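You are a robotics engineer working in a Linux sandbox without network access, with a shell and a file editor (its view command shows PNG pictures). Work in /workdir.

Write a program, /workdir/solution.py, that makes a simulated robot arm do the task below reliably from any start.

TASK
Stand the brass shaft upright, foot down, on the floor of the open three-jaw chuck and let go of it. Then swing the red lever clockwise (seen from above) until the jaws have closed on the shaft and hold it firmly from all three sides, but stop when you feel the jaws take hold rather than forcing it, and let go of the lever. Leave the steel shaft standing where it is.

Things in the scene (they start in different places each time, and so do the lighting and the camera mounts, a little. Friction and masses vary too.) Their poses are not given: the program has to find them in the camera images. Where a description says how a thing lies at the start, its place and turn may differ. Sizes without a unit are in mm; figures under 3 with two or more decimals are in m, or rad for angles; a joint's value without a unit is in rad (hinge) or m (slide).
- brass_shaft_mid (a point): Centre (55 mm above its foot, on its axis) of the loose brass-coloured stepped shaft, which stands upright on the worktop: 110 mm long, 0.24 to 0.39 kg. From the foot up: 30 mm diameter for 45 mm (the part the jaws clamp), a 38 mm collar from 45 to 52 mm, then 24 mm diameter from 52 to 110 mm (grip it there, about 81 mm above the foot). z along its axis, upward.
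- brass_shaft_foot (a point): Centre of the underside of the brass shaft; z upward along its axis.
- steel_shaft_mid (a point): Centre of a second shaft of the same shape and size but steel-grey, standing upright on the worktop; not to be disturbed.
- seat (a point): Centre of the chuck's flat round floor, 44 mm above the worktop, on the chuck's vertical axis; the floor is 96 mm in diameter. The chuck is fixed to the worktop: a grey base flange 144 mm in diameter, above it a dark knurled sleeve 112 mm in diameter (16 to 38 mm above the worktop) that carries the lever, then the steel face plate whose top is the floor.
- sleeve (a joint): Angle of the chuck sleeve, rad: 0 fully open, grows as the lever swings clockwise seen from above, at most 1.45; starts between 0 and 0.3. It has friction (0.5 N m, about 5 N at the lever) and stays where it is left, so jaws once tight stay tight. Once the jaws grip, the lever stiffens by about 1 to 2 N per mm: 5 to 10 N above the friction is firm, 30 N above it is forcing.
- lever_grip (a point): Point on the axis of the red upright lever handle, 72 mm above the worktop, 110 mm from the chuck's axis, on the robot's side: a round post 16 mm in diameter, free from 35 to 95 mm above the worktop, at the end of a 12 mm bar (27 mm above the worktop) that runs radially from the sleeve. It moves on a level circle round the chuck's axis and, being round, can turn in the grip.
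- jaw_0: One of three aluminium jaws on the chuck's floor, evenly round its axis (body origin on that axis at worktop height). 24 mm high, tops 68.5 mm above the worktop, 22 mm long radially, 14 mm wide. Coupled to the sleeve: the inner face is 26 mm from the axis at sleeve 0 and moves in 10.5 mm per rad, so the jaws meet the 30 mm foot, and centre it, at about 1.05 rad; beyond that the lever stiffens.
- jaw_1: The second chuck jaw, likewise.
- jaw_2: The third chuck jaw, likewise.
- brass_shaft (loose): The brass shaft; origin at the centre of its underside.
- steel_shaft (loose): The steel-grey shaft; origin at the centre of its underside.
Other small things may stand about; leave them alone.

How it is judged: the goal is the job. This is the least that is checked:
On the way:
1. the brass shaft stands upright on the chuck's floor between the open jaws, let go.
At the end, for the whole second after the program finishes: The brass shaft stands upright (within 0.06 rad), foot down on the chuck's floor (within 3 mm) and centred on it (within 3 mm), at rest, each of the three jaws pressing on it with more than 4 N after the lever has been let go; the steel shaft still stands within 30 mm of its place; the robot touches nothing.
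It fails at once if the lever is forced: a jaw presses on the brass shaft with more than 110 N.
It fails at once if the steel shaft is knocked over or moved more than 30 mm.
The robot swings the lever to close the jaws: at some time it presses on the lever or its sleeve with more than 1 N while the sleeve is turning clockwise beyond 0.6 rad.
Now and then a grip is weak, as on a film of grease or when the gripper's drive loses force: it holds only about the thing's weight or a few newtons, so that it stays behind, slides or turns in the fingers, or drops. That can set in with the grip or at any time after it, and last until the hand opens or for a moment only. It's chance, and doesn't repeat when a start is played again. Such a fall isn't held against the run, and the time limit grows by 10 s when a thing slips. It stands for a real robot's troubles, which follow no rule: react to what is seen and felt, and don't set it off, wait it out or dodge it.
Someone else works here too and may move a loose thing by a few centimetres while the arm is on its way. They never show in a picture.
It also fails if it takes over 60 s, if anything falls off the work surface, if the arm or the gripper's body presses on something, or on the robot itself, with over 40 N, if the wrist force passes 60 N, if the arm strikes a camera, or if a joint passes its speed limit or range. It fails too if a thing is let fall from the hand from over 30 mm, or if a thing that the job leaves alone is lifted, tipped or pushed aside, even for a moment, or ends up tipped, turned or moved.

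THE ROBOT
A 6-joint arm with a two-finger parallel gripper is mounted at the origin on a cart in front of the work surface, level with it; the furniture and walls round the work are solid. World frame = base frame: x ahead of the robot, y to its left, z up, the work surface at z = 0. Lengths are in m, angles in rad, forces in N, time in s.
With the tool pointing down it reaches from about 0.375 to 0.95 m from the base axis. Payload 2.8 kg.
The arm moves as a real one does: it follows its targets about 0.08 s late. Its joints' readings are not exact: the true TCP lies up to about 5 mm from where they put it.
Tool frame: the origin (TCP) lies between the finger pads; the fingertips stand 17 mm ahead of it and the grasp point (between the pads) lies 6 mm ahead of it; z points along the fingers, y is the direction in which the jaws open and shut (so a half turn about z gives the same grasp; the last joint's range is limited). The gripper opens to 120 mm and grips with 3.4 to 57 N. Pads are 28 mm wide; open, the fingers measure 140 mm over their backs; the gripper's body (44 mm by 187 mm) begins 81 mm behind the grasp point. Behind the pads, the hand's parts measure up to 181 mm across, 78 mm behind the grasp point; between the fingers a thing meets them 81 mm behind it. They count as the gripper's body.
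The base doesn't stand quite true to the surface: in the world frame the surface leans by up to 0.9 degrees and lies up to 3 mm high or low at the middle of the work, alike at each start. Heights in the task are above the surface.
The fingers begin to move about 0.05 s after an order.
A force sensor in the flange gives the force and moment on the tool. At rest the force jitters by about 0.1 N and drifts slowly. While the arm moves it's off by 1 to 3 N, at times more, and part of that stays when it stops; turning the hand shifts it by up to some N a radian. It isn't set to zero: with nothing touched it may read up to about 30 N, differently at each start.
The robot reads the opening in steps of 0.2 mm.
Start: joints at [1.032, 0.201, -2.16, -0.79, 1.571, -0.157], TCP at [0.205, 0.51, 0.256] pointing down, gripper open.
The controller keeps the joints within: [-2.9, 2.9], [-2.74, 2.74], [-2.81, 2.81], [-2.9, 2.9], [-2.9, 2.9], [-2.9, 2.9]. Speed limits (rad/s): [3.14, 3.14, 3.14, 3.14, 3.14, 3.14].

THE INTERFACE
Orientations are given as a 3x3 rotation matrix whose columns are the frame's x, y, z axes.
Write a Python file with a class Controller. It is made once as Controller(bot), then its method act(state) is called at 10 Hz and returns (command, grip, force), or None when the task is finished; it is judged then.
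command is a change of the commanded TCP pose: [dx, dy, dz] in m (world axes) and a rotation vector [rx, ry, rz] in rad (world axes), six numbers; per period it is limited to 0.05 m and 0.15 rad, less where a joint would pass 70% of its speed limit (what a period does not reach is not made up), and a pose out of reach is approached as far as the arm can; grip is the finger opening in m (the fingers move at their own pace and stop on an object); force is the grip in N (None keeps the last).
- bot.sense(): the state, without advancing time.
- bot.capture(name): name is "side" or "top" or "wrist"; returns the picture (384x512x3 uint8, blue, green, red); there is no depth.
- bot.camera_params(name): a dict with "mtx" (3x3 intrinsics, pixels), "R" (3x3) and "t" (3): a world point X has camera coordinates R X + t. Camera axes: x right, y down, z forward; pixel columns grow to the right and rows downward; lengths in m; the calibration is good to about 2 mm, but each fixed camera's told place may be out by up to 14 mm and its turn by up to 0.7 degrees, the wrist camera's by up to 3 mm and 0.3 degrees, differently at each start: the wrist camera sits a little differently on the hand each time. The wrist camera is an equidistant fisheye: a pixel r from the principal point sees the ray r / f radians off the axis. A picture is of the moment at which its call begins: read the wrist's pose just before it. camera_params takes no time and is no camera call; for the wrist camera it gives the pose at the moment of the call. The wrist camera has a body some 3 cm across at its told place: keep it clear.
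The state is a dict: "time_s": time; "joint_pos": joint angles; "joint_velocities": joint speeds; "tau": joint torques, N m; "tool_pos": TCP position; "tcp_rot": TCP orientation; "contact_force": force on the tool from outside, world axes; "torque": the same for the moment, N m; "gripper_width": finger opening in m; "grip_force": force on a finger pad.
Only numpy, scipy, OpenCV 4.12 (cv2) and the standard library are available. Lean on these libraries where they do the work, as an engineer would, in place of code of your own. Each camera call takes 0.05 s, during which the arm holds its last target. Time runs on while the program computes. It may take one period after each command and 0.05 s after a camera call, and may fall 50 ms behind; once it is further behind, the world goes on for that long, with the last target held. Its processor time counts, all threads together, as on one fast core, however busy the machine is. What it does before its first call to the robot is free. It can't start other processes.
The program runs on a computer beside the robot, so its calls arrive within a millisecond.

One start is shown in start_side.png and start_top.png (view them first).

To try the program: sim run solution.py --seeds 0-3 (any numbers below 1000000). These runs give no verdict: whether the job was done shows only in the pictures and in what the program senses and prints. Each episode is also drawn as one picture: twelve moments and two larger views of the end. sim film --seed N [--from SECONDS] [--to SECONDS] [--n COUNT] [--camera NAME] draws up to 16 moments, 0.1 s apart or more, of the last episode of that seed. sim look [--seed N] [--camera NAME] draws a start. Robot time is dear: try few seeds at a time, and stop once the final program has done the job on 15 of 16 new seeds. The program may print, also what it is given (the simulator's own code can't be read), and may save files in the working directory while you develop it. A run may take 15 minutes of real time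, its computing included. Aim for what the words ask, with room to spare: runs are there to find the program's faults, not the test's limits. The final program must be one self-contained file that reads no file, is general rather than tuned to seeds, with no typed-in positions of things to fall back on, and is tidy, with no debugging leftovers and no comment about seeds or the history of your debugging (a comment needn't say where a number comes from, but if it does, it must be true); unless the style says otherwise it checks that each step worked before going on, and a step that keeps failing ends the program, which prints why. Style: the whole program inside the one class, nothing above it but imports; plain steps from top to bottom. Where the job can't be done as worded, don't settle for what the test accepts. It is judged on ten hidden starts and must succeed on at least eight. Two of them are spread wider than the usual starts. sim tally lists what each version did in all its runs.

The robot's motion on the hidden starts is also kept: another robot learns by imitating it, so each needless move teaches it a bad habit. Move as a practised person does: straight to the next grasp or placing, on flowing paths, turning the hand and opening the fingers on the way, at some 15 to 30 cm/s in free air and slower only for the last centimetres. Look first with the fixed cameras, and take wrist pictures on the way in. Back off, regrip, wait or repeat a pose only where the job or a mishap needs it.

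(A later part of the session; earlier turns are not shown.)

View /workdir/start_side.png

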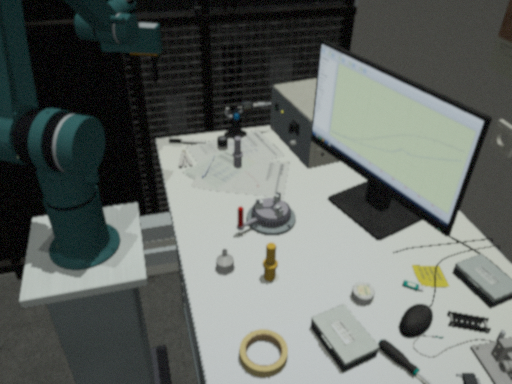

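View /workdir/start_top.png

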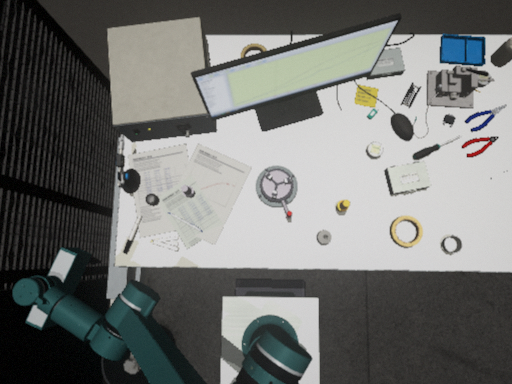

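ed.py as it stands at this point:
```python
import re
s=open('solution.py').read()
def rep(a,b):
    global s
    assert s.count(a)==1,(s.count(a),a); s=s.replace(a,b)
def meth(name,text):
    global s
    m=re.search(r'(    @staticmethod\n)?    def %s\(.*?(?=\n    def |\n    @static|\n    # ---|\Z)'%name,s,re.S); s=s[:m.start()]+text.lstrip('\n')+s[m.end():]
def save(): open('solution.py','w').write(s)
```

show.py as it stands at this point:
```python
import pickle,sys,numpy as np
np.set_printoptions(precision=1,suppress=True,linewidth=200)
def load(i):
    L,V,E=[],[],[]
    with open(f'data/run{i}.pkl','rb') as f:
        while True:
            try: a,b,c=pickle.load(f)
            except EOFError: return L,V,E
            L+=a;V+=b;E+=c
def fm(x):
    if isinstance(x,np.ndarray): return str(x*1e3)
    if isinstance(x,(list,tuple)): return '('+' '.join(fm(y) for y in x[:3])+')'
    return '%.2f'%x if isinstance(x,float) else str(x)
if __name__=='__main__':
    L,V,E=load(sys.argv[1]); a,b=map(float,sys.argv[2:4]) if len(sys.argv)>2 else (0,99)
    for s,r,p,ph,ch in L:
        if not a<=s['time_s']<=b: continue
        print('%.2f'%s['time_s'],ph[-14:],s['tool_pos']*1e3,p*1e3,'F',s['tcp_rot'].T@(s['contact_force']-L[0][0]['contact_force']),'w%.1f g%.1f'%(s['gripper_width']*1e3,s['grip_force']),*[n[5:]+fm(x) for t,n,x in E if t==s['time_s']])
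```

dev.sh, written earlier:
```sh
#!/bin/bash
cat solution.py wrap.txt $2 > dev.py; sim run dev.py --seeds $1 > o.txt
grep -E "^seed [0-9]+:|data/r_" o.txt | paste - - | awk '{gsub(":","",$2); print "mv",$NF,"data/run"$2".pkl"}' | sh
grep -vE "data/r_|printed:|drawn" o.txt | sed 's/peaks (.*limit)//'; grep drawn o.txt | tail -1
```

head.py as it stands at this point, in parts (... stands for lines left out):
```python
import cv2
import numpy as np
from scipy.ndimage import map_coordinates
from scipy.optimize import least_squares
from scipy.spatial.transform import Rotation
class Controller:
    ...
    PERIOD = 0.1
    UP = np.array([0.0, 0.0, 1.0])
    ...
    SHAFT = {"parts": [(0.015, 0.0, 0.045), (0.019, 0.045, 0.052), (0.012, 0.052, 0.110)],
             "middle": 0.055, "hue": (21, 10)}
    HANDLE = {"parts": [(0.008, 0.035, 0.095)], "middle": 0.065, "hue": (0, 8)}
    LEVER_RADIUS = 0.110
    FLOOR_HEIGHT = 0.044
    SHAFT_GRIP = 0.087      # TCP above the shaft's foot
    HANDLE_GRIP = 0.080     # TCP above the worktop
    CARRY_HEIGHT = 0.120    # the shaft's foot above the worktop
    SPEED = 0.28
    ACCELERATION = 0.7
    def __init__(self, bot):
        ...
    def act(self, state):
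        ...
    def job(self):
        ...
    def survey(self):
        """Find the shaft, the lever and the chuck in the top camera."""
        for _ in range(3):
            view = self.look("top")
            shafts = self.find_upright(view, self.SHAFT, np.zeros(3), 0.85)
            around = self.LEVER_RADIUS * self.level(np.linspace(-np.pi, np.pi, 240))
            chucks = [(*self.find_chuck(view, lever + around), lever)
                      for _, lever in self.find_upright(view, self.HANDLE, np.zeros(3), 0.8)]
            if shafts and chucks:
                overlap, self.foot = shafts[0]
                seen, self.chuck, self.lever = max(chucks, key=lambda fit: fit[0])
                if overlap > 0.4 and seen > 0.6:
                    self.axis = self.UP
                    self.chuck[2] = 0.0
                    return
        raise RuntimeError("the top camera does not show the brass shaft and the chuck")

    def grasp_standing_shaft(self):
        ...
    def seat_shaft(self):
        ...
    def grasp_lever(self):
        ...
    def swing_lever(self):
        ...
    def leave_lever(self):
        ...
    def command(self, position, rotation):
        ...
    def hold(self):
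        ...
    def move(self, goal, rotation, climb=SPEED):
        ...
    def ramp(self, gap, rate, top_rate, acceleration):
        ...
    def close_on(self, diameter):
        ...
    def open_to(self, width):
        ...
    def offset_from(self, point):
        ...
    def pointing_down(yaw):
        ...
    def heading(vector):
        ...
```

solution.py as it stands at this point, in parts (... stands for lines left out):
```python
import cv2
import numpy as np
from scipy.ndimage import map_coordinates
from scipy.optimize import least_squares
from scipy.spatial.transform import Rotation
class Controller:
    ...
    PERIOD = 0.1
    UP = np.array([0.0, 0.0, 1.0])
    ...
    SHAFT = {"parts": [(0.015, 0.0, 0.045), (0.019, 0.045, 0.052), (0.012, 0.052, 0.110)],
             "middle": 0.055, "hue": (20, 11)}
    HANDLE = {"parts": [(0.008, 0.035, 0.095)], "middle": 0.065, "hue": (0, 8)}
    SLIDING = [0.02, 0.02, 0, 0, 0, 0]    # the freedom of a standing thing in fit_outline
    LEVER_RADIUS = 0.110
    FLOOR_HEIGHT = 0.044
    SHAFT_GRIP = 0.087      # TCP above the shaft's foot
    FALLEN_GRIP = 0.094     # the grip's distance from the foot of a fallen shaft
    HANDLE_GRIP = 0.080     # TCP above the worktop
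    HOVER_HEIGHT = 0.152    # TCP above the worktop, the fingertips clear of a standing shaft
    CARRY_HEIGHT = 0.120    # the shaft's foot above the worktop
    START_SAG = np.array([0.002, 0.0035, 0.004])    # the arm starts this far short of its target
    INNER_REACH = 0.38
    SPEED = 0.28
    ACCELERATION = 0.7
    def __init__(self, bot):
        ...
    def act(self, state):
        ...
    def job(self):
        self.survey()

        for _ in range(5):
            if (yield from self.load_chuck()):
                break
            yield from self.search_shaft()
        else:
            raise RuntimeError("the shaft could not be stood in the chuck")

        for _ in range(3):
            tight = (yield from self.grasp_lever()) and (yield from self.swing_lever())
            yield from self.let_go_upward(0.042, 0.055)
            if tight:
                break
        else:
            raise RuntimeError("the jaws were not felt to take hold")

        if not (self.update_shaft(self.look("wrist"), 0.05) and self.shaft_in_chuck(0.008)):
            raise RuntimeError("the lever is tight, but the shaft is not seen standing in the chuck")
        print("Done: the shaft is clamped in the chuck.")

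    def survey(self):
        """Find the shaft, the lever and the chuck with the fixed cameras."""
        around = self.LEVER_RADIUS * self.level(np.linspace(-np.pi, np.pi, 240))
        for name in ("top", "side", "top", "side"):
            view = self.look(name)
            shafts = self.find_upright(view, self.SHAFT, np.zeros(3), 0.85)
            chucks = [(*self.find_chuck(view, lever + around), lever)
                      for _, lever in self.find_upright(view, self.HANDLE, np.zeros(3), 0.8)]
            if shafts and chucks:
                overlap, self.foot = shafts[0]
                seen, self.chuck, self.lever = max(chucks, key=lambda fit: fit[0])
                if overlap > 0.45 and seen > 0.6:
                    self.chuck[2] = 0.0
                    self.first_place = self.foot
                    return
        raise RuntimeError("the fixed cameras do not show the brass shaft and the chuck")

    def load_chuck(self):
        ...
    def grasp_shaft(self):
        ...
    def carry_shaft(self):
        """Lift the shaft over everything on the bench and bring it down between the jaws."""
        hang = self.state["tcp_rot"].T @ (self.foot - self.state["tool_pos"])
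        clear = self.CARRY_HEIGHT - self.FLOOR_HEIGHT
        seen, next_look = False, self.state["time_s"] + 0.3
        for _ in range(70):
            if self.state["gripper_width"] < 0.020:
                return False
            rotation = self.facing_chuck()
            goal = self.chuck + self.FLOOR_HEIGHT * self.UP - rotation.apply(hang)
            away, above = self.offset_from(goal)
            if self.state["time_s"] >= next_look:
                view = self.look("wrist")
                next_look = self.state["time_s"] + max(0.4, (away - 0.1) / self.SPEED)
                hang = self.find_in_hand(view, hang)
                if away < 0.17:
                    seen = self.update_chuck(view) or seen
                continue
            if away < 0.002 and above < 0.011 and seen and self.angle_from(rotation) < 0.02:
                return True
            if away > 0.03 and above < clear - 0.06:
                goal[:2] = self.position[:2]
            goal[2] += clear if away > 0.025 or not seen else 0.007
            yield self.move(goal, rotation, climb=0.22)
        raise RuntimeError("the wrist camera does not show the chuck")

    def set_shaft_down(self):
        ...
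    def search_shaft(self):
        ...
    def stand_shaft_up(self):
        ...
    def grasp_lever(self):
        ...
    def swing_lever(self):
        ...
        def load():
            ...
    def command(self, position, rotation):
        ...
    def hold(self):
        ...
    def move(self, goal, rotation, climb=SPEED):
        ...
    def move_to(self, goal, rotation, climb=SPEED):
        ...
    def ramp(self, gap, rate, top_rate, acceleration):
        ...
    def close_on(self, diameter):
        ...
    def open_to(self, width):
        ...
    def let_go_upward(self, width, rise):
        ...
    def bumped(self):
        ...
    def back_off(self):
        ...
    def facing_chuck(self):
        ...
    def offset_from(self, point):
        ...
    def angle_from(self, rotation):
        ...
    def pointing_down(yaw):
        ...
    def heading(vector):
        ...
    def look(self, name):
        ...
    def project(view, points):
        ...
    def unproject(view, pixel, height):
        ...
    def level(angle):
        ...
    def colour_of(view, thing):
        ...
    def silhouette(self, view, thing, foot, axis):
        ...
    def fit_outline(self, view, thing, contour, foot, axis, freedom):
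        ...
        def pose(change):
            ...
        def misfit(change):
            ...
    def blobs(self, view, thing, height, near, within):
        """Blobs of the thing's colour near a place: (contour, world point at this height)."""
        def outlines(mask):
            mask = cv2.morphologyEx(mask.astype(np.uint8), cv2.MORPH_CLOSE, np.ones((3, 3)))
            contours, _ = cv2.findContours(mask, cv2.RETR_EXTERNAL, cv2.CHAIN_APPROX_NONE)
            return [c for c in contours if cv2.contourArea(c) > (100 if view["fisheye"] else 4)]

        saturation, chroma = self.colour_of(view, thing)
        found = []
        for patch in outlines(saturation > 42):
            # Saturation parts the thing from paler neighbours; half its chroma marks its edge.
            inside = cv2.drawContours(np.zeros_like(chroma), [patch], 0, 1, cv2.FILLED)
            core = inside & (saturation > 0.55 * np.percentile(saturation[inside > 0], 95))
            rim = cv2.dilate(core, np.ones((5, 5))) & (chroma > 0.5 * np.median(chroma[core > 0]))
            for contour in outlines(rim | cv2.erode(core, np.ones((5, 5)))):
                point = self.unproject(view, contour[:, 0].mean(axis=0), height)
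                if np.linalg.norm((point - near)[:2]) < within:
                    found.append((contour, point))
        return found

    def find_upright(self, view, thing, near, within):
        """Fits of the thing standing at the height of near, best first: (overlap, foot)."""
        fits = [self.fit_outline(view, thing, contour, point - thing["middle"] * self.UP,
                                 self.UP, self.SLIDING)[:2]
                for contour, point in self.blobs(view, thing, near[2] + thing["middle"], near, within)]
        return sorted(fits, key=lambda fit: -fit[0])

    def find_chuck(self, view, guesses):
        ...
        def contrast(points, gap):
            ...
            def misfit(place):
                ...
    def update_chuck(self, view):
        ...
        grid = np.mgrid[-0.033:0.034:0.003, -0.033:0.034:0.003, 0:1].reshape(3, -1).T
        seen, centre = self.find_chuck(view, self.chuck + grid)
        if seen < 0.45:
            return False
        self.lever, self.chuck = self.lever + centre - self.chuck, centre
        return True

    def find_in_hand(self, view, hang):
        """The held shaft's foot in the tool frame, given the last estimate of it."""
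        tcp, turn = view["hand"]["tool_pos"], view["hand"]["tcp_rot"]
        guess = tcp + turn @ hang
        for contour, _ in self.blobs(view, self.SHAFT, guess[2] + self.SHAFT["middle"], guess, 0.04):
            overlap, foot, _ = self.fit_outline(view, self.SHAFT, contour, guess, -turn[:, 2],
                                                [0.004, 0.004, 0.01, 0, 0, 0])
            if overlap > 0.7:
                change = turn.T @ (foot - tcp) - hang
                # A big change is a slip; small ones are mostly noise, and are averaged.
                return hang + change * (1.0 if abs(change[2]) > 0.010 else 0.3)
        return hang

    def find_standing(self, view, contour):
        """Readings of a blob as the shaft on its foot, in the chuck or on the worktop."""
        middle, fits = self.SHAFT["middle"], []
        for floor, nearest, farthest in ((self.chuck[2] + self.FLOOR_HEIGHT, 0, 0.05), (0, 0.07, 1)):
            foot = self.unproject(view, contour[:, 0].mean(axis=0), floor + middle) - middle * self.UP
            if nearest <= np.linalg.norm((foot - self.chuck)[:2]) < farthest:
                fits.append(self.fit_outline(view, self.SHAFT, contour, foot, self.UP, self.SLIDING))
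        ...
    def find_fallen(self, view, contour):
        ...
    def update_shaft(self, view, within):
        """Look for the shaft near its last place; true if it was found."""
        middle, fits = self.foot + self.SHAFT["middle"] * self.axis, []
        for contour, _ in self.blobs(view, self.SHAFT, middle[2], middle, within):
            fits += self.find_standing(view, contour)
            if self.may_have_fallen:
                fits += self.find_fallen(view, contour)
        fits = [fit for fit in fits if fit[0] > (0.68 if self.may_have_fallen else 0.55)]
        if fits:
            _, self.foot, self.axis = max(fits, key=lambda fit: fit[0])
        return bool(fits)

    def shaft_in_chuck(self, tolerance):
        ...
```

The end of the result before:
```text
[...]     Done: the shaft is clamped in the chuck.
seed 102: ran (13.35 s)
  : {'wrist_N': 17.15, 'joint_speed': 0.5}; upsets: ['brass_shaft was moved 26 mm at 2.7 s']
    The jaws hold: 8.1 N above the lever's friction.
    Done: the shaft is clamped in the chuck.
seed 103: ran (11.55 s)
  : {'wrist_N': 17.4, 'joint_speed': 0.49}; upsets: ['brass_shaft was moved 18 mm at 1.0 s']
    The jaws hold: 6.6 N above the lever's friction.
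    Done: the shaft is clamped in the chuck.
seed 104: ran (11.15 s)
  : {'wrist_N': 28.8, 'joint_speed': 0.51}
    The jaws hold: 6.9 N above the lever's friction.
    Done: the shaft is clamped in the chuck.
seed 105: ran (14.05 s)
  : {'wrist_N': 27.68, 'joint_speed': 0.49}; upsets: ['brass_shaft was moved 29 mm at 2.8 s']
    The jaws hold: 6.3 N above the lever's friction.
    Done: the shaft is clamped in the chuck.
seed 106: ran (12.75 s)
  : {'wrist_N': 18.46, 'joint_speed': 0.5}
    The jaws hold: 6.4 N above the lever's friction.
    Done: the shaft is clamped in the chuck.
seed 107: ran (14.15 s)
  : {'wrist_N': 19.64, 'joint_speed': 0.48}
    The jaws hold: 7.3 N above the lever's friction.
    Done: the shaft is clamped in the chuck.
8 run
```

```bash
cd /workdir; python3 - <<'E'
from ed import *
rep('''with the fixed cameras."""''','''in the top camera."""''')
rep('''        for name in ("top", "side", "top", "side"):
            view = self.look(name)
''','''        for _ in range(3):
            view = self.look("top")
''')
rep("the fixed cameras do not show","the top camera does not show")
save()
E
sim run solution.py --seeds 2000-2015 > final.txt; grep -v -E "printed" final.txt | sed 's/peaks (.*limit)//'; sim tally
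```

```text
seed 2000: ran (9.17 s, 0.42 s of it while the program computed)
  : {'wrist_N': 3.99, 'joint_speed': 0.21}; upsets: ['brass_shaft was moved 18 mm at 1.0 s']
    Stopped: the shaft is not seen at rest anywhere.
seed 2001: ran (13.85 s)
  : {'wrist_N': 25.86, 'joint_speed': 0.49}
    The jaws hold: 7.7 N above the lever's friction.
    Done: the shaft is clamped in the chuck.
seed 2002: ran (14.75 s)
  : {'wrist_N': 16.68, 'joint_speed': 0.49}
    The jaws hold: 7.2 N above the lever's friction.
    Done: the shaft is clamped in the chuck.
seed 2003: ran (12.65 s)
  : {'wrist_N': 18.66, 'joint_speed': 0.48}
    The jaws hold: 6.0 N above the lever's friction.
    Done: the shaft is clamped in the chuck.
seed 2004: ran (13.35 s)
  : {'wrist_N': 13.32, 'joint_speed': 0.48}; upsets: ['brass_shaft was moved 35 mm at 2.7 s']
    The jaws hold: 7.2 N above the lever's friction.
    Done: the shaft is clamped in the chuck.
seed 2005: ran (11.95 s)
  : {'wrist_N': 28.75, 'joint_speed': 0.48}; upsets: ['brass_shaft was moved 27 mm at 1.5 s']
    The jaws hold: 7.5 N above the lever's friction.
    Done: the shaft is clamped in the chuck.
seed 2006: ran (11.75 s)
  : {'wrist_N': 17.1, 'joint_speed': 0.51}; upsets: ['brass_shaft was moved 24 mm at 1.1 s']
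    The jaws hold: 6.1 N above the lever's friction.
    Done: the shaft is clamped in the chuck.
seed 2007: ran (12.1 s)
  : {'wrist_N': 26.64, 'joint_speed': 0.51}; upsets: ['brass_shaft was moved 34 mm at 1.1 s']
    The jaws hold: 6.8 N above the lever's friction.
    Done: the shaft is clamped in the chuck.
seed 2008: ran (13.55 s)
  : {'wrist_N': 12.94, 'joint_speed': 0.49}
    The jaws hold: 6.7 N above the lever's friction.
    Done: the shaft is clamped in the chuck.
seed 2009: ran (13.35 s)
  : {'wrist_N': 19.47, 'joint_speed': 0.51}; upsets: ['brass_shaft was moved 31 mm at 2.9 s']
    The jaws hold: 7.3 N above the lever's friction.
    Done: the shaft is clamped in the chuck.
seed 2010: ran (11.25 s)
  : {'wrist_N': 17.14, 'joint_speed': 0.49}
    The jaws hold: 8.4 N above the lever's friction.
    Done: the shaft is clamped in the chuck.
seed 2011: ran (12.5 s)
  : {'wrist_N': 20.78, 'joint_speed': 0.51}; upsets: ['brass_shaft was moved 30 mm at 1.4 s']
    The jaws hold: 6.9 N above the lever's friction.
    Done: the shaft is clamped in the chuck.
seed 2012: ran (14.35 s)
  : {'wrist_N': 17.3, 'joint_speed': 0.51}
    The jaws hold: 6.1 N above the lever's friction.
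    Done: the shaft is clamped in the chuck.
seed 2013: ran (13.75 s)
  : {'wrist_N': 19.09, 'joint_speed': 0.51}; upsets: ['brass_shaft was moved 24 mm at 2.9 s']
    The jaws hold: 6.3 N above the lever's friction.
    Done: the shaft is clamped in the chuck.
seed 2014: ran (12.95 s)
  : {'wrist_N': 27.26, 'joint_speed': 0.48}; upsets: ['brass_shaft was moved 28 mm at 0.9 s']
    The jaws hold: 6.5 N above the lever's friction.
    Done: the shaft is clamped in the chuck.
seed 2015: ran (11.65 s)
  : {'wrist_N': 16.67, 'joint_speed': 0.5}; upsets: ['brass_shaft was moved 31 mm at 1.0 s']
    The jaws hold: 7.4 N above the lever's friction.
    Done: the shaft is clamped in the chuck.
seed 2000 drawn, picture: /workdir/pics/film_98_2000.png
seed 2001 drawn, picture: /workdir/pics/film_98_2001.png
seed 2002 drawn, picture: /workdir/pics/film_98_2002.png
seed 2003 drawn, picture: /workdir/pics/film_98_2003.png
seed 2004 drawn, picture: /workdir/pics/film_98_2004.png
seed 2005 drawn, picture: /workdir/pics/film_98_2005.png
seed 2006 drawn, picture: /workdir/pics/film_98_2006.png
seed 2007 drawn, picture: /workdir/pics/film_98_2007.png
seed 2008 drawn, picture: /workdir/pics/film_98_2008.png
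seed 2009 drawn, picture: /workdir/pics/film_98_2009.png
seed 2010 drawn, picture: /workdir/pics/film_98_2010.png
seed 2011 drawn, picture: /workdir/pics/film_98_2011.png
seed 2012 drawn, picture: /workdir/pics/film_98_2012.png
seed 2013 drawn, picture: /workdir/pics/film_98_2013.png
seed 2014 drawn, picture: /workdir/pics/film_98_2014.png
seed 2015 drawn, picture: /workdir/pics/film_98_2015.png
16 run
versions 1-5: 32 runs
version 6, dev.py: 12 runs, on seeds 11-22; peak wrist force 29 N, highest fall 0 mm, largest shift of a thing to be left alone 0 mm
version 7, dev.py: 4 runs, on seeds 0-3; peak wrist force 13 N, highest fall 82 mm, largest shift of a thing to be left alone 0 mm
version 8, dev.py: 2 runs, on seeds 4-5; peak wrist force 18 N, highest fall 0 mm, largest shift of a thing to be left alone 0 mm
version 9, dev.py: 2 runs, on seeds 6-7; peak wrist force 18 N, highest fall 0 mm, largest shift of a thing to be left alone 0 mm
version 10, dev.py: 6 runs, on seeds 0-5; peak wrist force 59 N, highest fall 94 mm, largest shift of a thing to be left alone 0 mm
version 11, dev.py: 2 runs, on seeds 6-7; peak wrist force 20 N, highest fall 0 mm, largest shift of a thing to be left alone 0 mm
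version 12, dev.py: 4 runs, on seeds 1,10-12; peak wrist force 65 N, highest fall 77 mm, largest shift of a thing to be left alone 0 mm
version 13, dev.py: 4 runs, on seeds 13-16; peak wrist force 44 N, highest fall 60 mm, largest shift of a thing to be left alone 13 mm
version 14, dev.py: 1 runs, on seeds 12; peak wrist force 27 N, highest fall 68 mm, largest shift of a thing to be left alone 0 mm
version 15, dev.py: 5 runs, on seeds 13-17; peak wrist force 25 N, highest fall 55 mm, largest shift of a thing to be left alone 14 mm
version 16, solution.py: 8 runs, on seeds 100-107; peak wrist force 29 N, highest fall 0 mm, largest shift of a thing to be left alone 0 mm
version 17, solution.py as it stands: 16 runs, on seeds 2000-2015; peak wrist force 29 N, highest fall 0 mm, largest shift of a thing to be left alone 0 mm
```

```bash
cd /workdir; cp solution.py v17.py; ./dev.sh 2000; python3 show.py 2000 | grep "(" | cut -c1-330 | head -30; python3 -c "
from show import *
import cv2
L,V,E=load(2000); print(len(V))
cv2.imwrite('pics/z.png',np.vstack([np.hstack([V[i]['image'] for i in r]) for r in ((0,1,3),(6,-2,-1))]))"
```

View /workdir/pics/z.png

```text
seed 2000: ran (11.85 s)
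  : {'wrist_N': 27.5, 'joint_speed': 0.5}; upsets: ['brass_shaft was moved 18 mm at 1.0 s']
    The jaws hold: 6.7 N above the lever's friction.
    Done: the shaft is clamped in the chuck.
1 run
seed 2000 drawn, picture: /workdir/pics/film_99_2000.png
0.00 ck/grasp_shaft [202.8 506.7 251.4] [210.5 506.1 255.4] F [0. 0. 0.] w120.0 g0.0 upright(((0.78 [539.7 268.7  -0. ]) (0.27 [ 374.4 -441.8   -0. ])) 0.06) upright(((0.53 [ 481.6 -100.    -0. ])) 0.02) chuck((0.94 [583.7 -57.5   0.5]) 0.02)
1.25 ck/grasp_shaft [422.8 349.1 203.8] [464.9 320.4 191.5] F [-0.5  0.4 -1.6] w65.9 g0.0 standing(((0.80 [544.9 254.4  -0. ] [   0.    0. 1000.])) 0.02)
1.60 ck/grasp_shaft [489.3 298.1 182.6] [525.6 270.9 167. ] F [-0.7  1.3 -1.2] w65.9 g0.0 standing(((0.88 [545.  255.5  -0. ] [   0.    0. 1000.])) 0.02)
1.95 ck/grasp_shaft [540.2 260.1 156.9] [544.9 256.3 129.2] F [ 1.6  0.8 -1.8] w65.9 g0.0 standing(((0.56 [544.9 256.3  -0. ] [   0.    0. 1000.])) 0.02)
3.20 ck/carry_shaft [544.6 255.9 110.8] [544.9 256.3 151. ] F [ 2.2 -0.4  2.7] w23.4 g30.0 in_hand([-1.5 -0.5 87.6] 0.03)
4.05 ck/carry_shaft [560.6 125.6 205.7] [565.8  75.6 205.4] F [0.3 1.1 2.7] w23.4 g30.0 in_hand([-0.8 -0.4 86.6] 0.04) chuck((0.75 [571.2 -67.9  -1.2]) 0.03)
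4.50 ck/carry_shaft [567.5  14.5 203.6] [570.8 -33.4 206.8] F [1.1 1.8 2.6] w23.4 g30.0 in_hand([-0.7 -0.2 86.6] 0.03) chuck((0.80 [571.8 -65.9   0.1]) 0.04)
4.95 ck/carry_shaft [571.5 -62.1 197.6] [572.6 -65.  164.8] F [-1.1  0.9  2.3] w23.4 g30.0 in_hand([-0.5 -0.1 86.6] 0.03) chuck((0.75 [572.1 -65.   -0.1]) 0.03)
6.40 grasp_lever [526.1 -82.6 127.2] [489.  -99.6 130.8] F [ 2.8  1.3 -0.7] w50.0 g0.0 chuck((0.88 [572.5 -64.9   0.8]) 0.04) standing(((0.96 [573.5 -66.   44.8] [   0.    0. 1000.])) 0.03)
6.55 grasp_lever [501.  -92.9 127.6] [ 476.9 -104.1  130.8] F [ 2.6 -0.1 -1. ] w50.0 g0.0 upright(((0.87 [ 471.7 -106.     0.8])) 0.02)
10.50  [479.9  -6.7 136.8] [479.3  -5.9 138.2] F [ 0.5 -0.8 -2.4] w42.0 g0.0 standing(((0.93 [571.1 -64.6  44.8] [   0.    0. 1000.])) 0.02)
11
```

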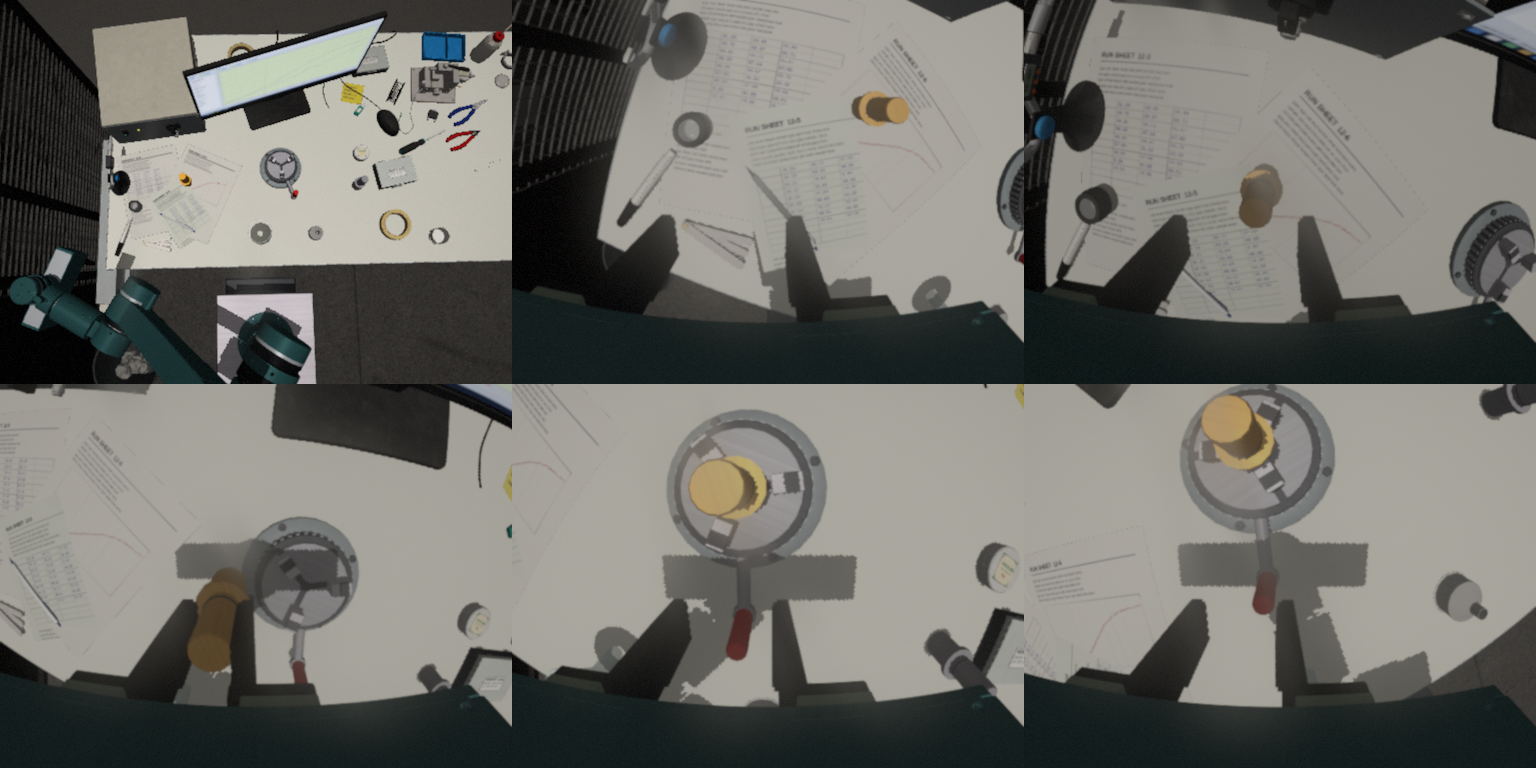

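View /workdir/pics/film_98_2000.png

```bash
cd /workdir; python3 -c "
from show import *
from solution import Controller as C
L,V,E=load(2000); s,c=C.colour_of(V[3],C.SHAFT); print(s[160:232:3,210:264:3]); print(c[160:232:3,210:264:3])"
```

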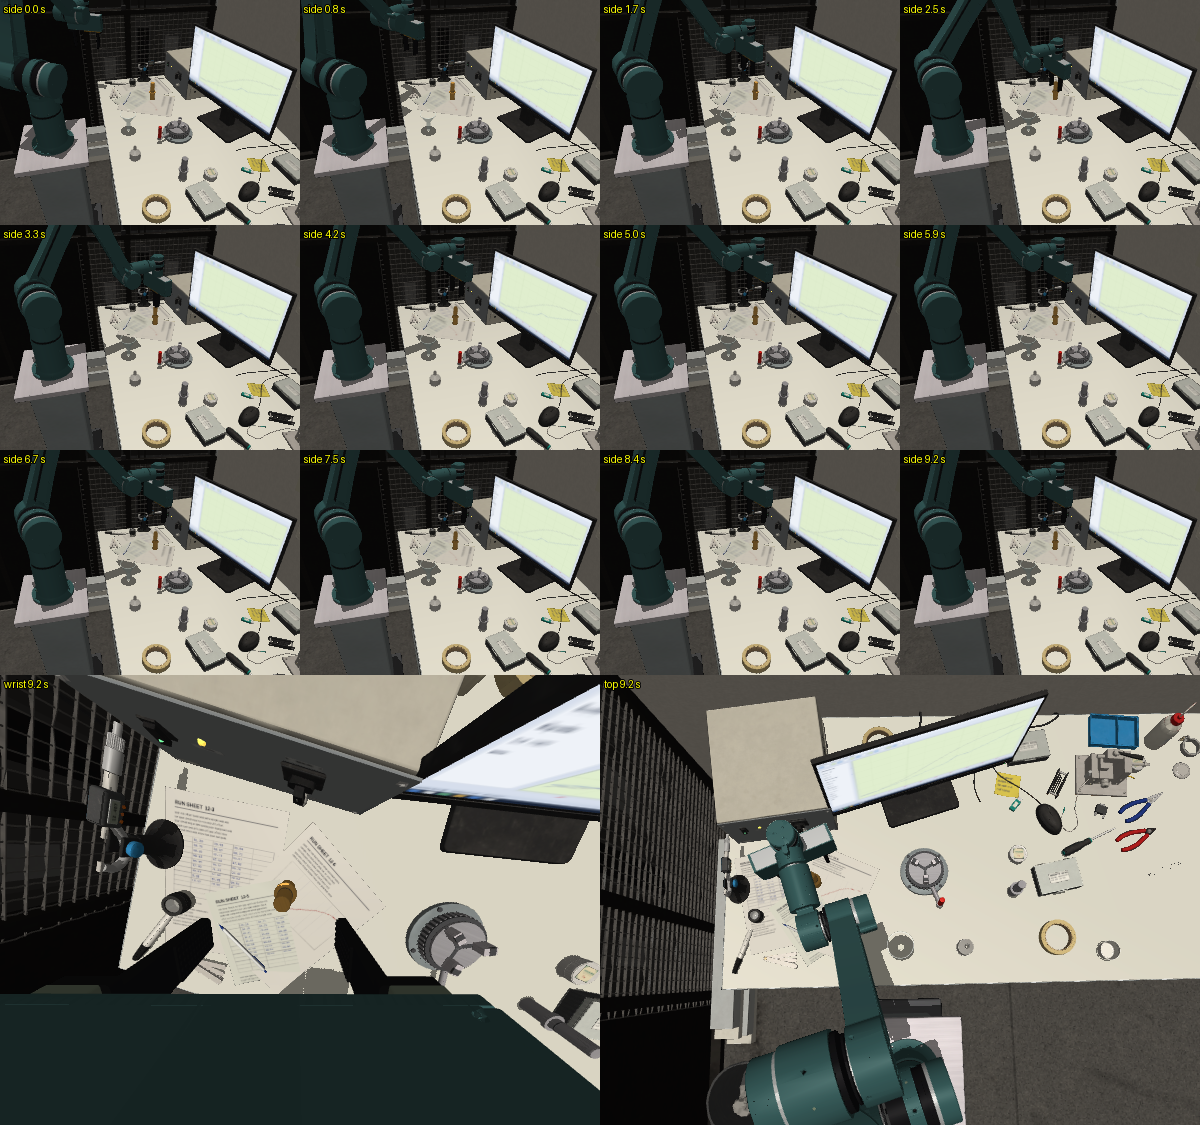

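```text
[[  0   0   0   0   0   0   0   0   0   0   0   0   0   0   0   0   0   0]
 [  0   0   0   0   0   0   0   0   0   0   7   0   0   0   0   0   0   0]
 [  0   1   1   0   1   3   0   0  21  28  28  28  22   0   0   0   0   0]
 [  0   1   0   0   0   1   0  37  46  53  48  34  30  28   0   0   0   0]
 [  1   1   0   0   3  29  72  83  83  79  75  72  49  32  22   0   0   0]
 [  0   1   0   1  58  95  89  80  72  50  41  38  41  36  30   4   0   0]
 [  0   0   0  11  93  74  75  47  36  27  34  37  40  40  40  11   0   0]
 [  0   0   0  62  70  62  37  30  30  26  26  28  36  42  41  29   0   0]
 [  0   0   9  80  76  47  47  42  40  35  31  32  23  39  43  41   0   0]
 [  0   0  17  89  77  56  55  48  42  38  32  32  32  30  45  46  13   0]
 [  0   0  40  87  69  66  57  49  45  41  37  36  30  31  47  46  16   0]
 [  0   0  21  92  76  70  63  51  49  43  38  36  35  29  46  46  12   0]
 [  0   0   4  87  81  72  68  61  55  48  43  40  36  32  48  47   0   0]
 [  1   0   0  70  86  79  80  75  62  55  44  39  40  41  53  27   0   0]
 [  0   1   4  91  98  93  89  81  71  65  57  44  37  45  46   0   0   0]
 [  0   0  30 106 103  96  89  86  78  73  65  57  47  37  10   0   0   0]
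 [  0   0  74 103  98  98  93  89  81  70  65  62  44   0   0   0   0   0]
 [  0   4  87 101 102  99  99  93  84  75  73  65  54   0   0   0   0   0]
 [  0   0  83 102 103  98  96  94  92  81  73  66  47   0   0   0   0   0]
 [  0   3  58 101 101  98 102  96  89  84  75  71  37   0   0   0   0   0]
 [  0   1  10  92 103 106  99  97  94  87  75  64   8   0   0   0   0   0]
 [  0   0   0  11  92  98 103  96  92  89  73  20   0   0   0   0   0   0]
 [  0   0   0   0   4  48  89  85  80  49  13   0   0   0   0   0   0   0]
 [  0   0   0   0   0   0   0   0   0   0   0   0   0   0   0   0   0   0]]
[[ 0  0  0  0  0  0  0  0  0  0  0  0  0  0  0  0  0  0]
 [ 0  0  0  0  0  0  0  0  0  0  5  0  0  0  0  0  0  0]
 [ 0  1  1  0  1  2  0  0 12 15 15 15 12  0  0  0  0  0]
 [ 0  1  0  0  0  1  0 22 28 33 29 19 16 15  0  0  0  0]
 [ 1  1  0  0  2 20 55 69 69 64 55 51 29 17 12  0  0  0]
 [ 0  1  0  1 45 78 74 63 52 30 23 21 23 20 16  3  0  0]
 [ 0  0  0  7 63 44 48 26 19 14 18 20 22 22 22  7  0  0]
 [ 0  0  0 31 34 30 17 14 15 13 13 14 19 23 22 16  0  0]
 [ 0  0  6 36 36 20 21 20 20 18 16 16 11 21 23 22  0  0]
 [ 0  0 11 40 33 23 24 22 20 19 16 16 16 15 24 24  8  0]
 [ 0  0 22 38 28 27 24 22 21 20 18 18 15 15 25 24 10  0]
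 [ 0  0 13 40 30 28 26 22 22 20 18 17 17 14 24 24  8  0]
 [ 0  0  3 36 31 28 28 26 24 22 20 19 17 15 25 25  0  0]
 [ 1  0  0 28 33 33 35 34 28 25 20 18 19 20 27 16  0  0]
 [ 0  1  3 36 42 41 40 37 33 31 27 20 17 22 24  0  0  0]
 [ 0  0 16 45 44 41 40 39 36 34 31 27 21 19  7  0  0  0]
 [ 0  0 33 44 42 42 41 39 37 32 31 30 20  0  0  0  0  0]
 [ 0  3 38 44 43 43 43 41 38 34 34 31 25  0  0  0  0  0]
 [ 0  0 37 43 44 42 41 41 41 37 34 31 23  0  0  0  0  0]
 [ 0  2 28 44 44 42 43 41 39 38 34 33 19  0  0  0  0  0]
 [ 0  1  7 41 44 45 43 41 41 38 34 29  5  0  0  0  0  0]
 [ 0  0  0  7 41 42 44 41 40 40 34 12  0  0  0  0  0  0]
 [ 0  0  0  0  3 25 39 38 36 25  8  0  0  0  0  0  0  0]
 [ 0  0  0  0  0  0  0  0  0  0  0  0  0  0  0  0  0  0]]
```

```bash
cd /workdir; python3 - <<'E'
from ed import *
import ed
a=ed.s.index("        for patch in outlines(saturation > 42)"); b=ed.s.index("    def find_upright")
ed.s=ed.s[:a]+'''        for patch in outlines((saturation > 22) & (chroma > 10)):
            inside = cv2.drawContours(np.zeros_like(chroma), [patch], 0, 1, cv2.FILLED)
            vivid = saturation[(inside > 0) & (saturation > 42)]
            if len(vivid) < 8:
                continue
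            # A strict cut parts the thing from paler neighbours; a loose one keeps what glare
            # has washed out. In both, half the chroma marks the edge.
            strict = inside & (saturation > 0.55 * np.percentile(vivid, 95))
            area = 0
            for core in (strict, inside):
                rim = cv2.dilate(core, np.ones((5, 5))) & (chroma > 0.5 * np.median(chroma[core > 0]))
                mask = rim | cv2.erode(core, np.ones((5, 5)))
                if cv2.countNonZero(mask) > 1.1 * area:
                    contours += outlines(mask)
                area = cv2.countNonZero(mask)
        found = [(c, self.unproject(view, c[:, 0].mean(axis=0), height)) for c in contours]
        return [(c, point) for c, point in found if np.linalg.norm((point - near)[:2]) < within]

'''+ed.s[b:]
rep("        found = []\n","        contours = []\n")
meth('find_in_hand','''
    def find_in_hand(self, view, hang):
        """The held shaft's foot in the tool frame, given the last estimate of it."""
        tcp, turn = view["hand"]["tool_pos"], view["hand"]["tcp_rot"]
        guess, freedom = tcp + turn @ hang, [0.004, 0.004, 0.01, 0, 0, 0]
        blobs = self.blobs(view, self.SHAFT, guess[2] + self.SHAFT["middle"], guess, 0.04)
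        fits = [self.fit_outline(view, self.SHAFT, contour, guess, -turn[:, 2], freedom)
                for contour, _ in blobs]
        overlap, foot, _ = max(fits, key=lambda fit: fit[0], default=(0.0, None, None))
        if overlap < 0.7:
            return hang
        change = turn.T @ (foot - tcp) - hang
        # A big change is a slip; small ones are mostly noise, and are averaged.
        return hang + change * (1.0 if abs(change[2]) > 0.010 else 0.3)
''')
rep('''            fits += self.find_standing(view, contour)
''','''            fits += [fit for fit in self.find_standing(view, contour) if fit[0] > 0.55]
''')
rep('''                fits += self.find_fallen(view, contour)
        fits = [fit for fit in fits if fit[0] > (0.68 if self.may_have_fallen else 0.55)]
''','''                fits += [fit for fit in self.find_fallen(view, contour) if fit[0] > 0.68]
''')
save()
E
cat > t9.py <<'E'
import numpy as np,time,solution,v17
from show import load
for i in [*range(23),2000]:
    L,V,E=load(i); foot=[p for s,r,p,ph,_ in L if 'close_on' in ph][0]*[1,1,0]; t0=[s['time_s'] for s,r,p,ph,_ in L if 'close_on' in ph][0]; o=[]; P=[]
    for M in(v17,solution):
        class B:
            def sense(s): return L[0][0]
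        c=M.Controller(B()); c.look=lambda n:V[0]; t=time.process_time(); c.survey(); ts=time.process_time()-t; P.append(np.r_[c.foot,c.chuck,c.lever]); t=time.process_time()
        f=[c.find_upright(v,c.SHAFT,foot,.1)[0] for v in V[1:] if v['hand']['time_s']<t0]; P.append(f[-1][1])
        o.append('min %.2f t %.2f %.2f'%(min(x[0] for x in f),ts,(time.process_time()-t)/len(f)))
    print(i,*o,'%.1f %.1f'%(abs(P[0]-P[2]).max()*1e3,abs(P[1]-P[3]).max()*1e3))
E
OMP_NUM_THREADS=1 python3 t9.py; ./dev.sh 2000 i_stay.txt; ./dev.sh 19 i_stay.txt; ./dev.sh 9 i_drop.txt
```

```text
0 min 0.90 t 0.13 0.03 min 0.90 t 0.20 0.04 0.2 0.0
1 min 0.52 t 0.11 0.05 min 0.52 t 0.17 0.07 0.0 0.2
2 min 0.90 t 0.12 0.04 min 0.90 t 0.17 0.05 0.9 0.0
3 min 0.93 t 0.13 0.03 min 0.93 t 0.19 0.06 1.9 0.0
4 min 0.81 t 0.13 0.04 min 0.86 t 0.22 0.04 2.5 0.0
5 min 0.82 t 0.14 0.03 min 0.82 t 0.18 0.03 6.8 0.0
6 min 0.85 t 0.12 0.02 min 0.85 t 0.23 0.03 0.5 0.0
7 min 0.90 t 0.14 0.06 min 0.91 t 0.17 0.06 5.8 0.0
8 min 0.79 t 0.12 0.03 min 0.79 t 0.20 0.03 1.1 0.0
9 min 0.82 t 0.11 0.03 min 0.85 t 0.17 0.04 0.0 0.0
10 min 0.87 t 0.11 0.03 min 0.87 t 0.16 0.03 0.7 0.0
11 min 0.76 t 0.11 0.03 min 0.76 t 0.18 0.03 0.0 0.0
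12 min 0.89 t 0.11 0.03 min 0.89 t 0.15 0.04 0.0 0.0
13 min 0.91 t 0.11 0.03 min 0.91 t 0.20 0.04 2.1 0.0
14 min 0.83 t 0.12 0.03 min 0.83 t 0.18 0.03 0.9 0.0
15 min 0.74 t 0.12 0.04 min 0.74 t 0.19 0.04 0.9 0.0
16 min 0.77 t 0.14 0.03 min 0.92 t 0.19 0.03 0.8 0.0
17 min 0.85 t 0.09 0.03 min 0.85 t 0.17 0.03 5.4 0.0
18 min 0.84 t 0.10 0.03 min 0.84 t 0.17 0.03 0.6 0.0
19 min 0.58 t 0.13 0.04 min 0.75 t 0.20 0.04 2.4 2.7
20 min 0.87 t 0.09 0.03 min 0.87 t 0.17 0.03 0.7 0.0
21 min 0.86 t 0.12 0.03 min 0.86 t 0.19 0.03 3.0 0.0
22 min 0.82 t 0.13 0.03 min 0.82 t 0.17 0.03 3.0 0.0
2000 min 0.56 t 0.09 0.03 min 0.80 t 0.20 0.03 0.6 0.3
seed 2000: ran (18.1 s, 0.35 s of it while the program computed)
  : {'wrist_N': 27.5, 'joint_speed': 0.5}; upsets: ['brass_shaft was moved 18 mm at 1.1 s']
    The jaws hold: 6.6 N above the lever's friction.
    Done: the shaft is clamped in the chuck.
1 run
seed 2000 drawn, picture: /workdir/pics/film_100_2000.png
seed 19: ran (15.08 s, 0.18 s of it while the program computed)
  : {'wrist_N': 15.33, 'joint_speed': 0.5}
    The jaws hold: 6.5 N above the lever's friction.
    Done: the shaft is clamped in the chuck.
1 run
seed 19 drawn, picture: /workdir/pics/film_101_19.png
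seed 9: ran (22.45 s)
  : {'wrist_N': 30.06, 'joint_speed': 0.49}; upsets: ['brass_shaft was moved 22 mm at 1.6 s']
    The jaws hold: 7.0 N above the lever's friction.
    Done: the shaft is clamped in the chuck.
1 run
seed 9 drawn, picture: /workdir/pics/film_102_9.png
```

```bash
cd /workdir; sim run solution.py --seeds 5000-5015 > final.txt; grep -v -E "printed|drawn" final.txt | sed 's/peaks (.*limit)//'; sim tally | tail -1; python3 -c "
import cv2,re,numpy as np
F=re.findall(r'picture: (\S+)',open('final.txt').read())
I=[cv2.resize(cv2.imread(f)[675:],(600,225),interpolation=cv2.INTER_AREA) for f in F]; I+=[I[0]*0]*2
cv2.imwrite('pics/z.png',np.vstack([np.hstack(I[i:i+3]) for i in range(0,18,3)]))"; grep -n -E "print|seed|open\(" solution.py
```

View /workdir/pics/z.png

```text
seed 5000: ran (10.95 s)
  : {'wrist_N': 13.27, 'joint_speed': 0.5}; upsets: ['brass_shaft was moved 32 mm at 1.0 s']
    The jaws hold: 6.8 N above the lever's friction.
    Done: the shaft is clamped in the chuck.
seed 5001: ran (12.55 s)
  : {'wrist_N': 20.0, 'joint_speed': 0.51}
    The jaws hold: 7.8 N above the lever's friction.
    Done: the shaft is clamped in the chuck.
seed 5002: ran (12.65 s)
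  : {'wrist_N': 26.96, 'joint_speed': 0.51}; upsets: ['brass_shaft was moved 31 mm at 1.4 s']
    The jaws hold: 6.9 N above the lever's friction.
    Done: the shaft is clamped in the chuck.
seed 5003: ran (13.81 s, 0.06 s of it while the program computed)
  : {'wrist_N': 27.35, 'joint_speed': 0.5}; upsets: ['brass_shaft was moved 25 mm at 3.0 s']
    The jaws hold: 7.5 N above the lever's friction.
    Done: the shaft is clamped in the chuck.
seed 5004: ran (13.85 s)
  : {'wrist_N': 26.09, 'joint_speed': 0.49}
    The jaws hold: 6.0 N above the lever's friction.
    Done: the shaft is clamped in the chuck.
seed 5005: ran (13.9 s, 0.05 s of it while the program computed)
  : {'wrist_N': 29.83, 'joint_speed': 0.49}
    The jaws hold: 8.6 N above the lever's friction.
    Done: the shaft is clamped in the chuck.
seed 5006: ran (14.25 s)
  : {'wrist_N': 26.34, 'joint_speed': 0.5}
    The jaws hold: 6.7 N above the lever's friction.
    Done: the shaft is clamped in the chuck.
seed 5007: ran (12.94 s, 0.09 s of it while the program computed)
  : {'wrist_N': 19.72, 'joint_speed': 0.49}
    The jaws hold: 7.8 N above the lever's friction.
    Done: the shaft is clamped in the chuck.
seed 5008: ran (12.51 s, 0.06 s of it while the program computed)
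  : {'wrist_N': 19.75, 'joint_speed': 0.49}
    The jaws hold: 7.1 N above the lever's friction.
    Done: the shaft is clamped in the chuck.
seed 5009: ran (11.75 s)
  : {'wrist_N': 18.31, 'joint_speed': 0.5}; upsets: ['brass_shaft was moved 29 mm at 1.2 s']
    The jaws hold: 7.3 N above the lever's friction.
    Done: the shaft is clamped in the chuck.
seed 5010: ran (12.77 s, 0.07 s of it while the program computed)
  : {'wrist_N': 30.09, 'joint_speed': 0.5}; upsets: ['brass_shaft was moved 34 mm at 1.1 s']
    The jaws hold: 7.2 N above the lever's friction.
    Done: the shaft is clamped in the chuck.
seed 5011: ran (13.24 s, 0.09 s of it while the program computed)
  : {'wrist_N': 21.9, 'joint_speed': 0.51}
    The jaws hold: 7.5 N above the lever's friction.
    Done: the shaft is clamped in the chuck.
seed 5012: ran (12.15 s)
  : {'wrist_N': 27.21, 'joint_speed': 0.5}
    The jaws hold: 6.2 N above the lever's friction.
    Done: the shaft is clamped in the chuck.
seed 5013: ran (11.85 s, 0.05 s of it while the program computed)
  : {'wrist_N': 17.92, 'joint_speed': 0.5}; upsets: ['brass_shaft was moved 25 mm at 1.6 s']
    The jaws hold: 7.7 N above the lever's friction.
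    Done: the shaft is clamped in the chuck.
seed 5014: ran (12.25 s)
  : {'wrist_N': 30.68, 'joint_speed': 0.49}
    The jaws hold: 6.0 N above the lever's friction.
    Done: the shaft is clamped in the chuck.
seed 5015: ran (13.31 s, 0.06 s of it while the program computed)
  : {'wrist_N': 31.15, 'joint_speed': 0.49}; upsets: ['brass_shaft was moved 31 mm at 2.5 s']
    The jaws hold: 7.7 N above the lever's friction.
    Done: the shaft is clamped in the chuck.
16 run
version 21, solution.py as it stands: 16 runs, on seeds 5000-5015; peak wrist force 31 N, highest fall 0 mm, largest shift of a thing to be left alone 0 mm
59:            print(f"Stopped: {reason}.")
84:        print("Done: the shaft is clamped in the chuck.")
278:                    print(f"The jaws hold: {load()[0] - friction:.1f} N above the lever's friction.")
```

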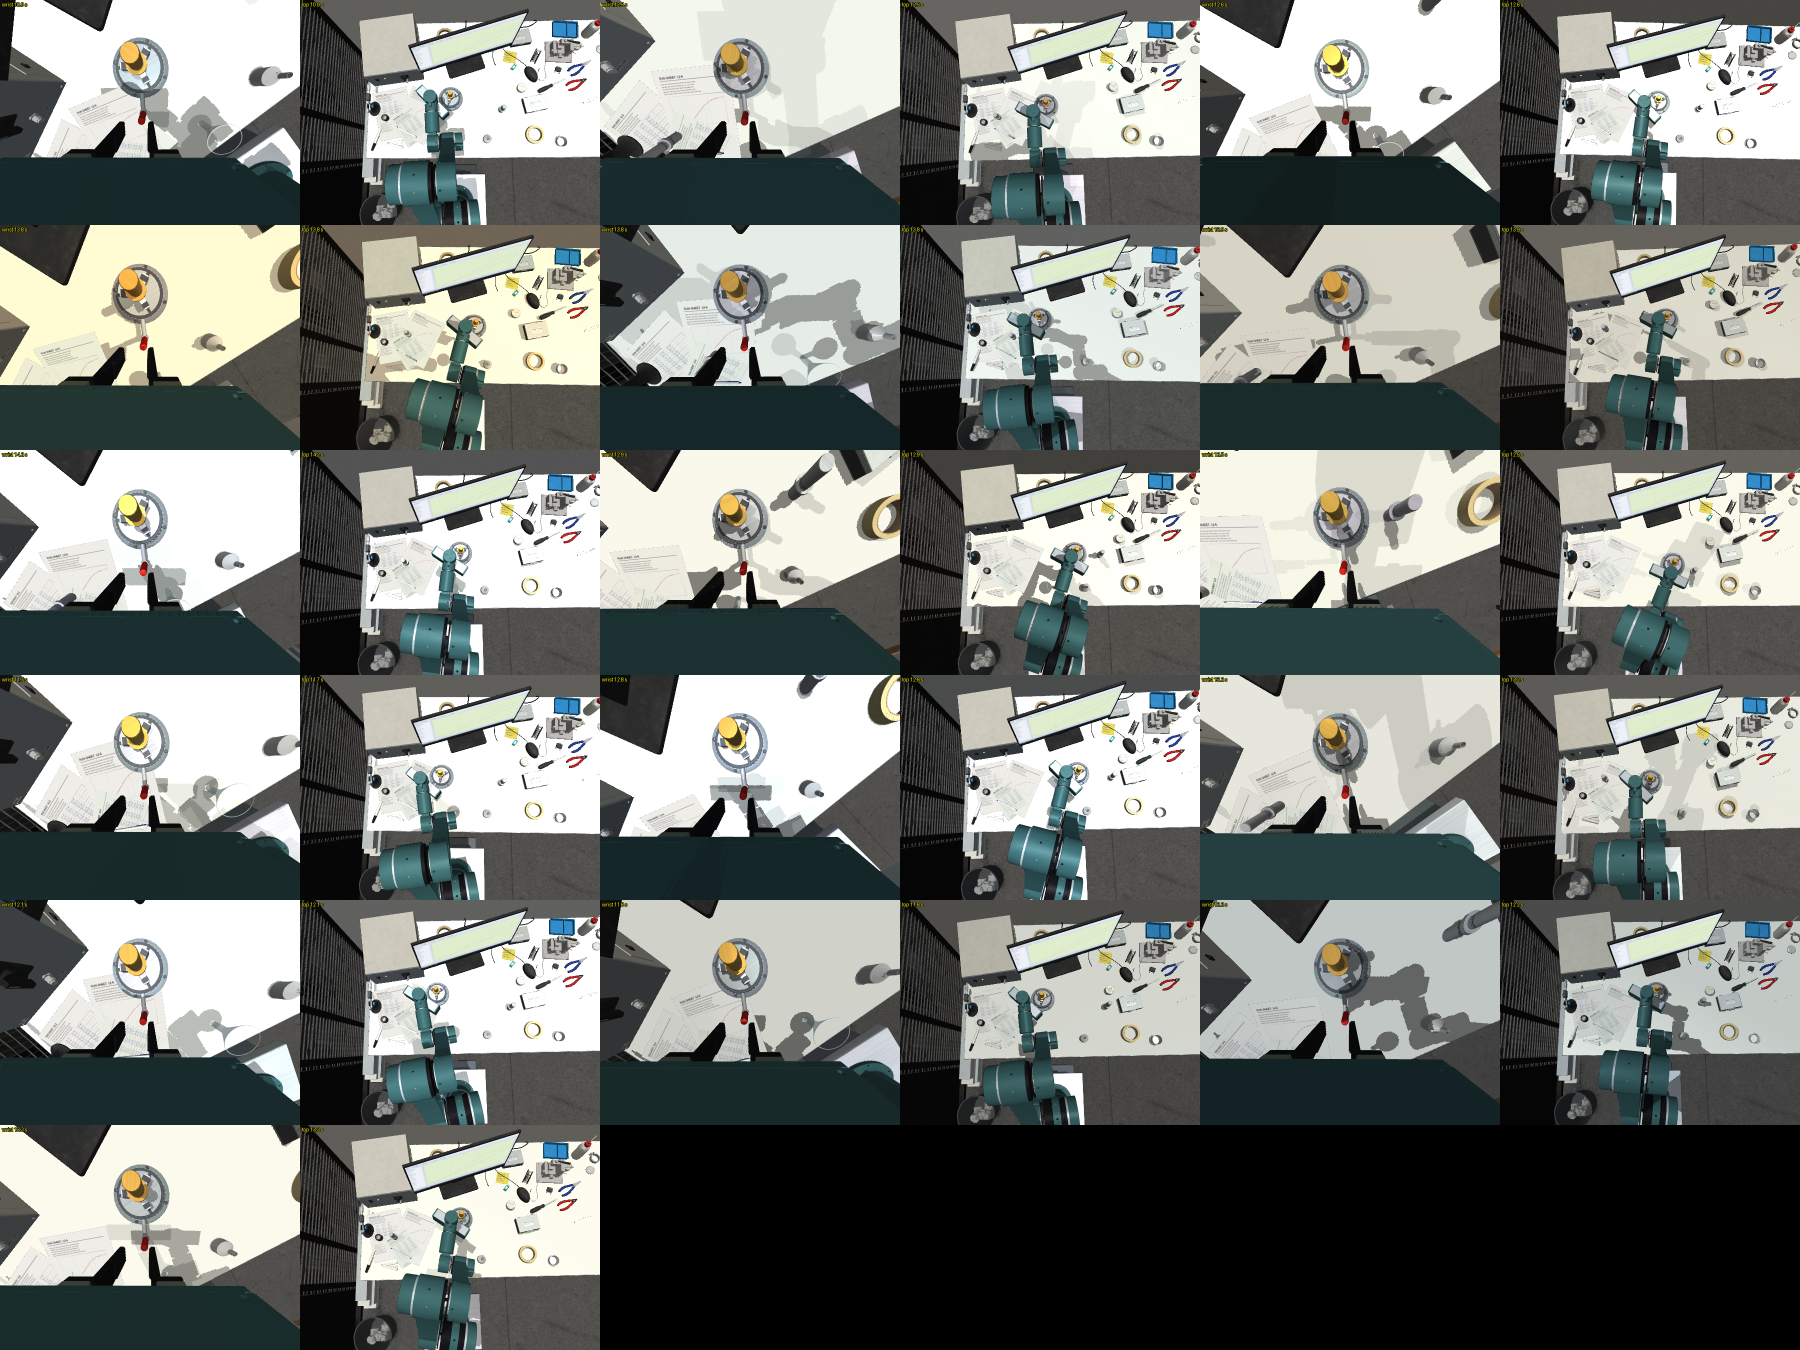

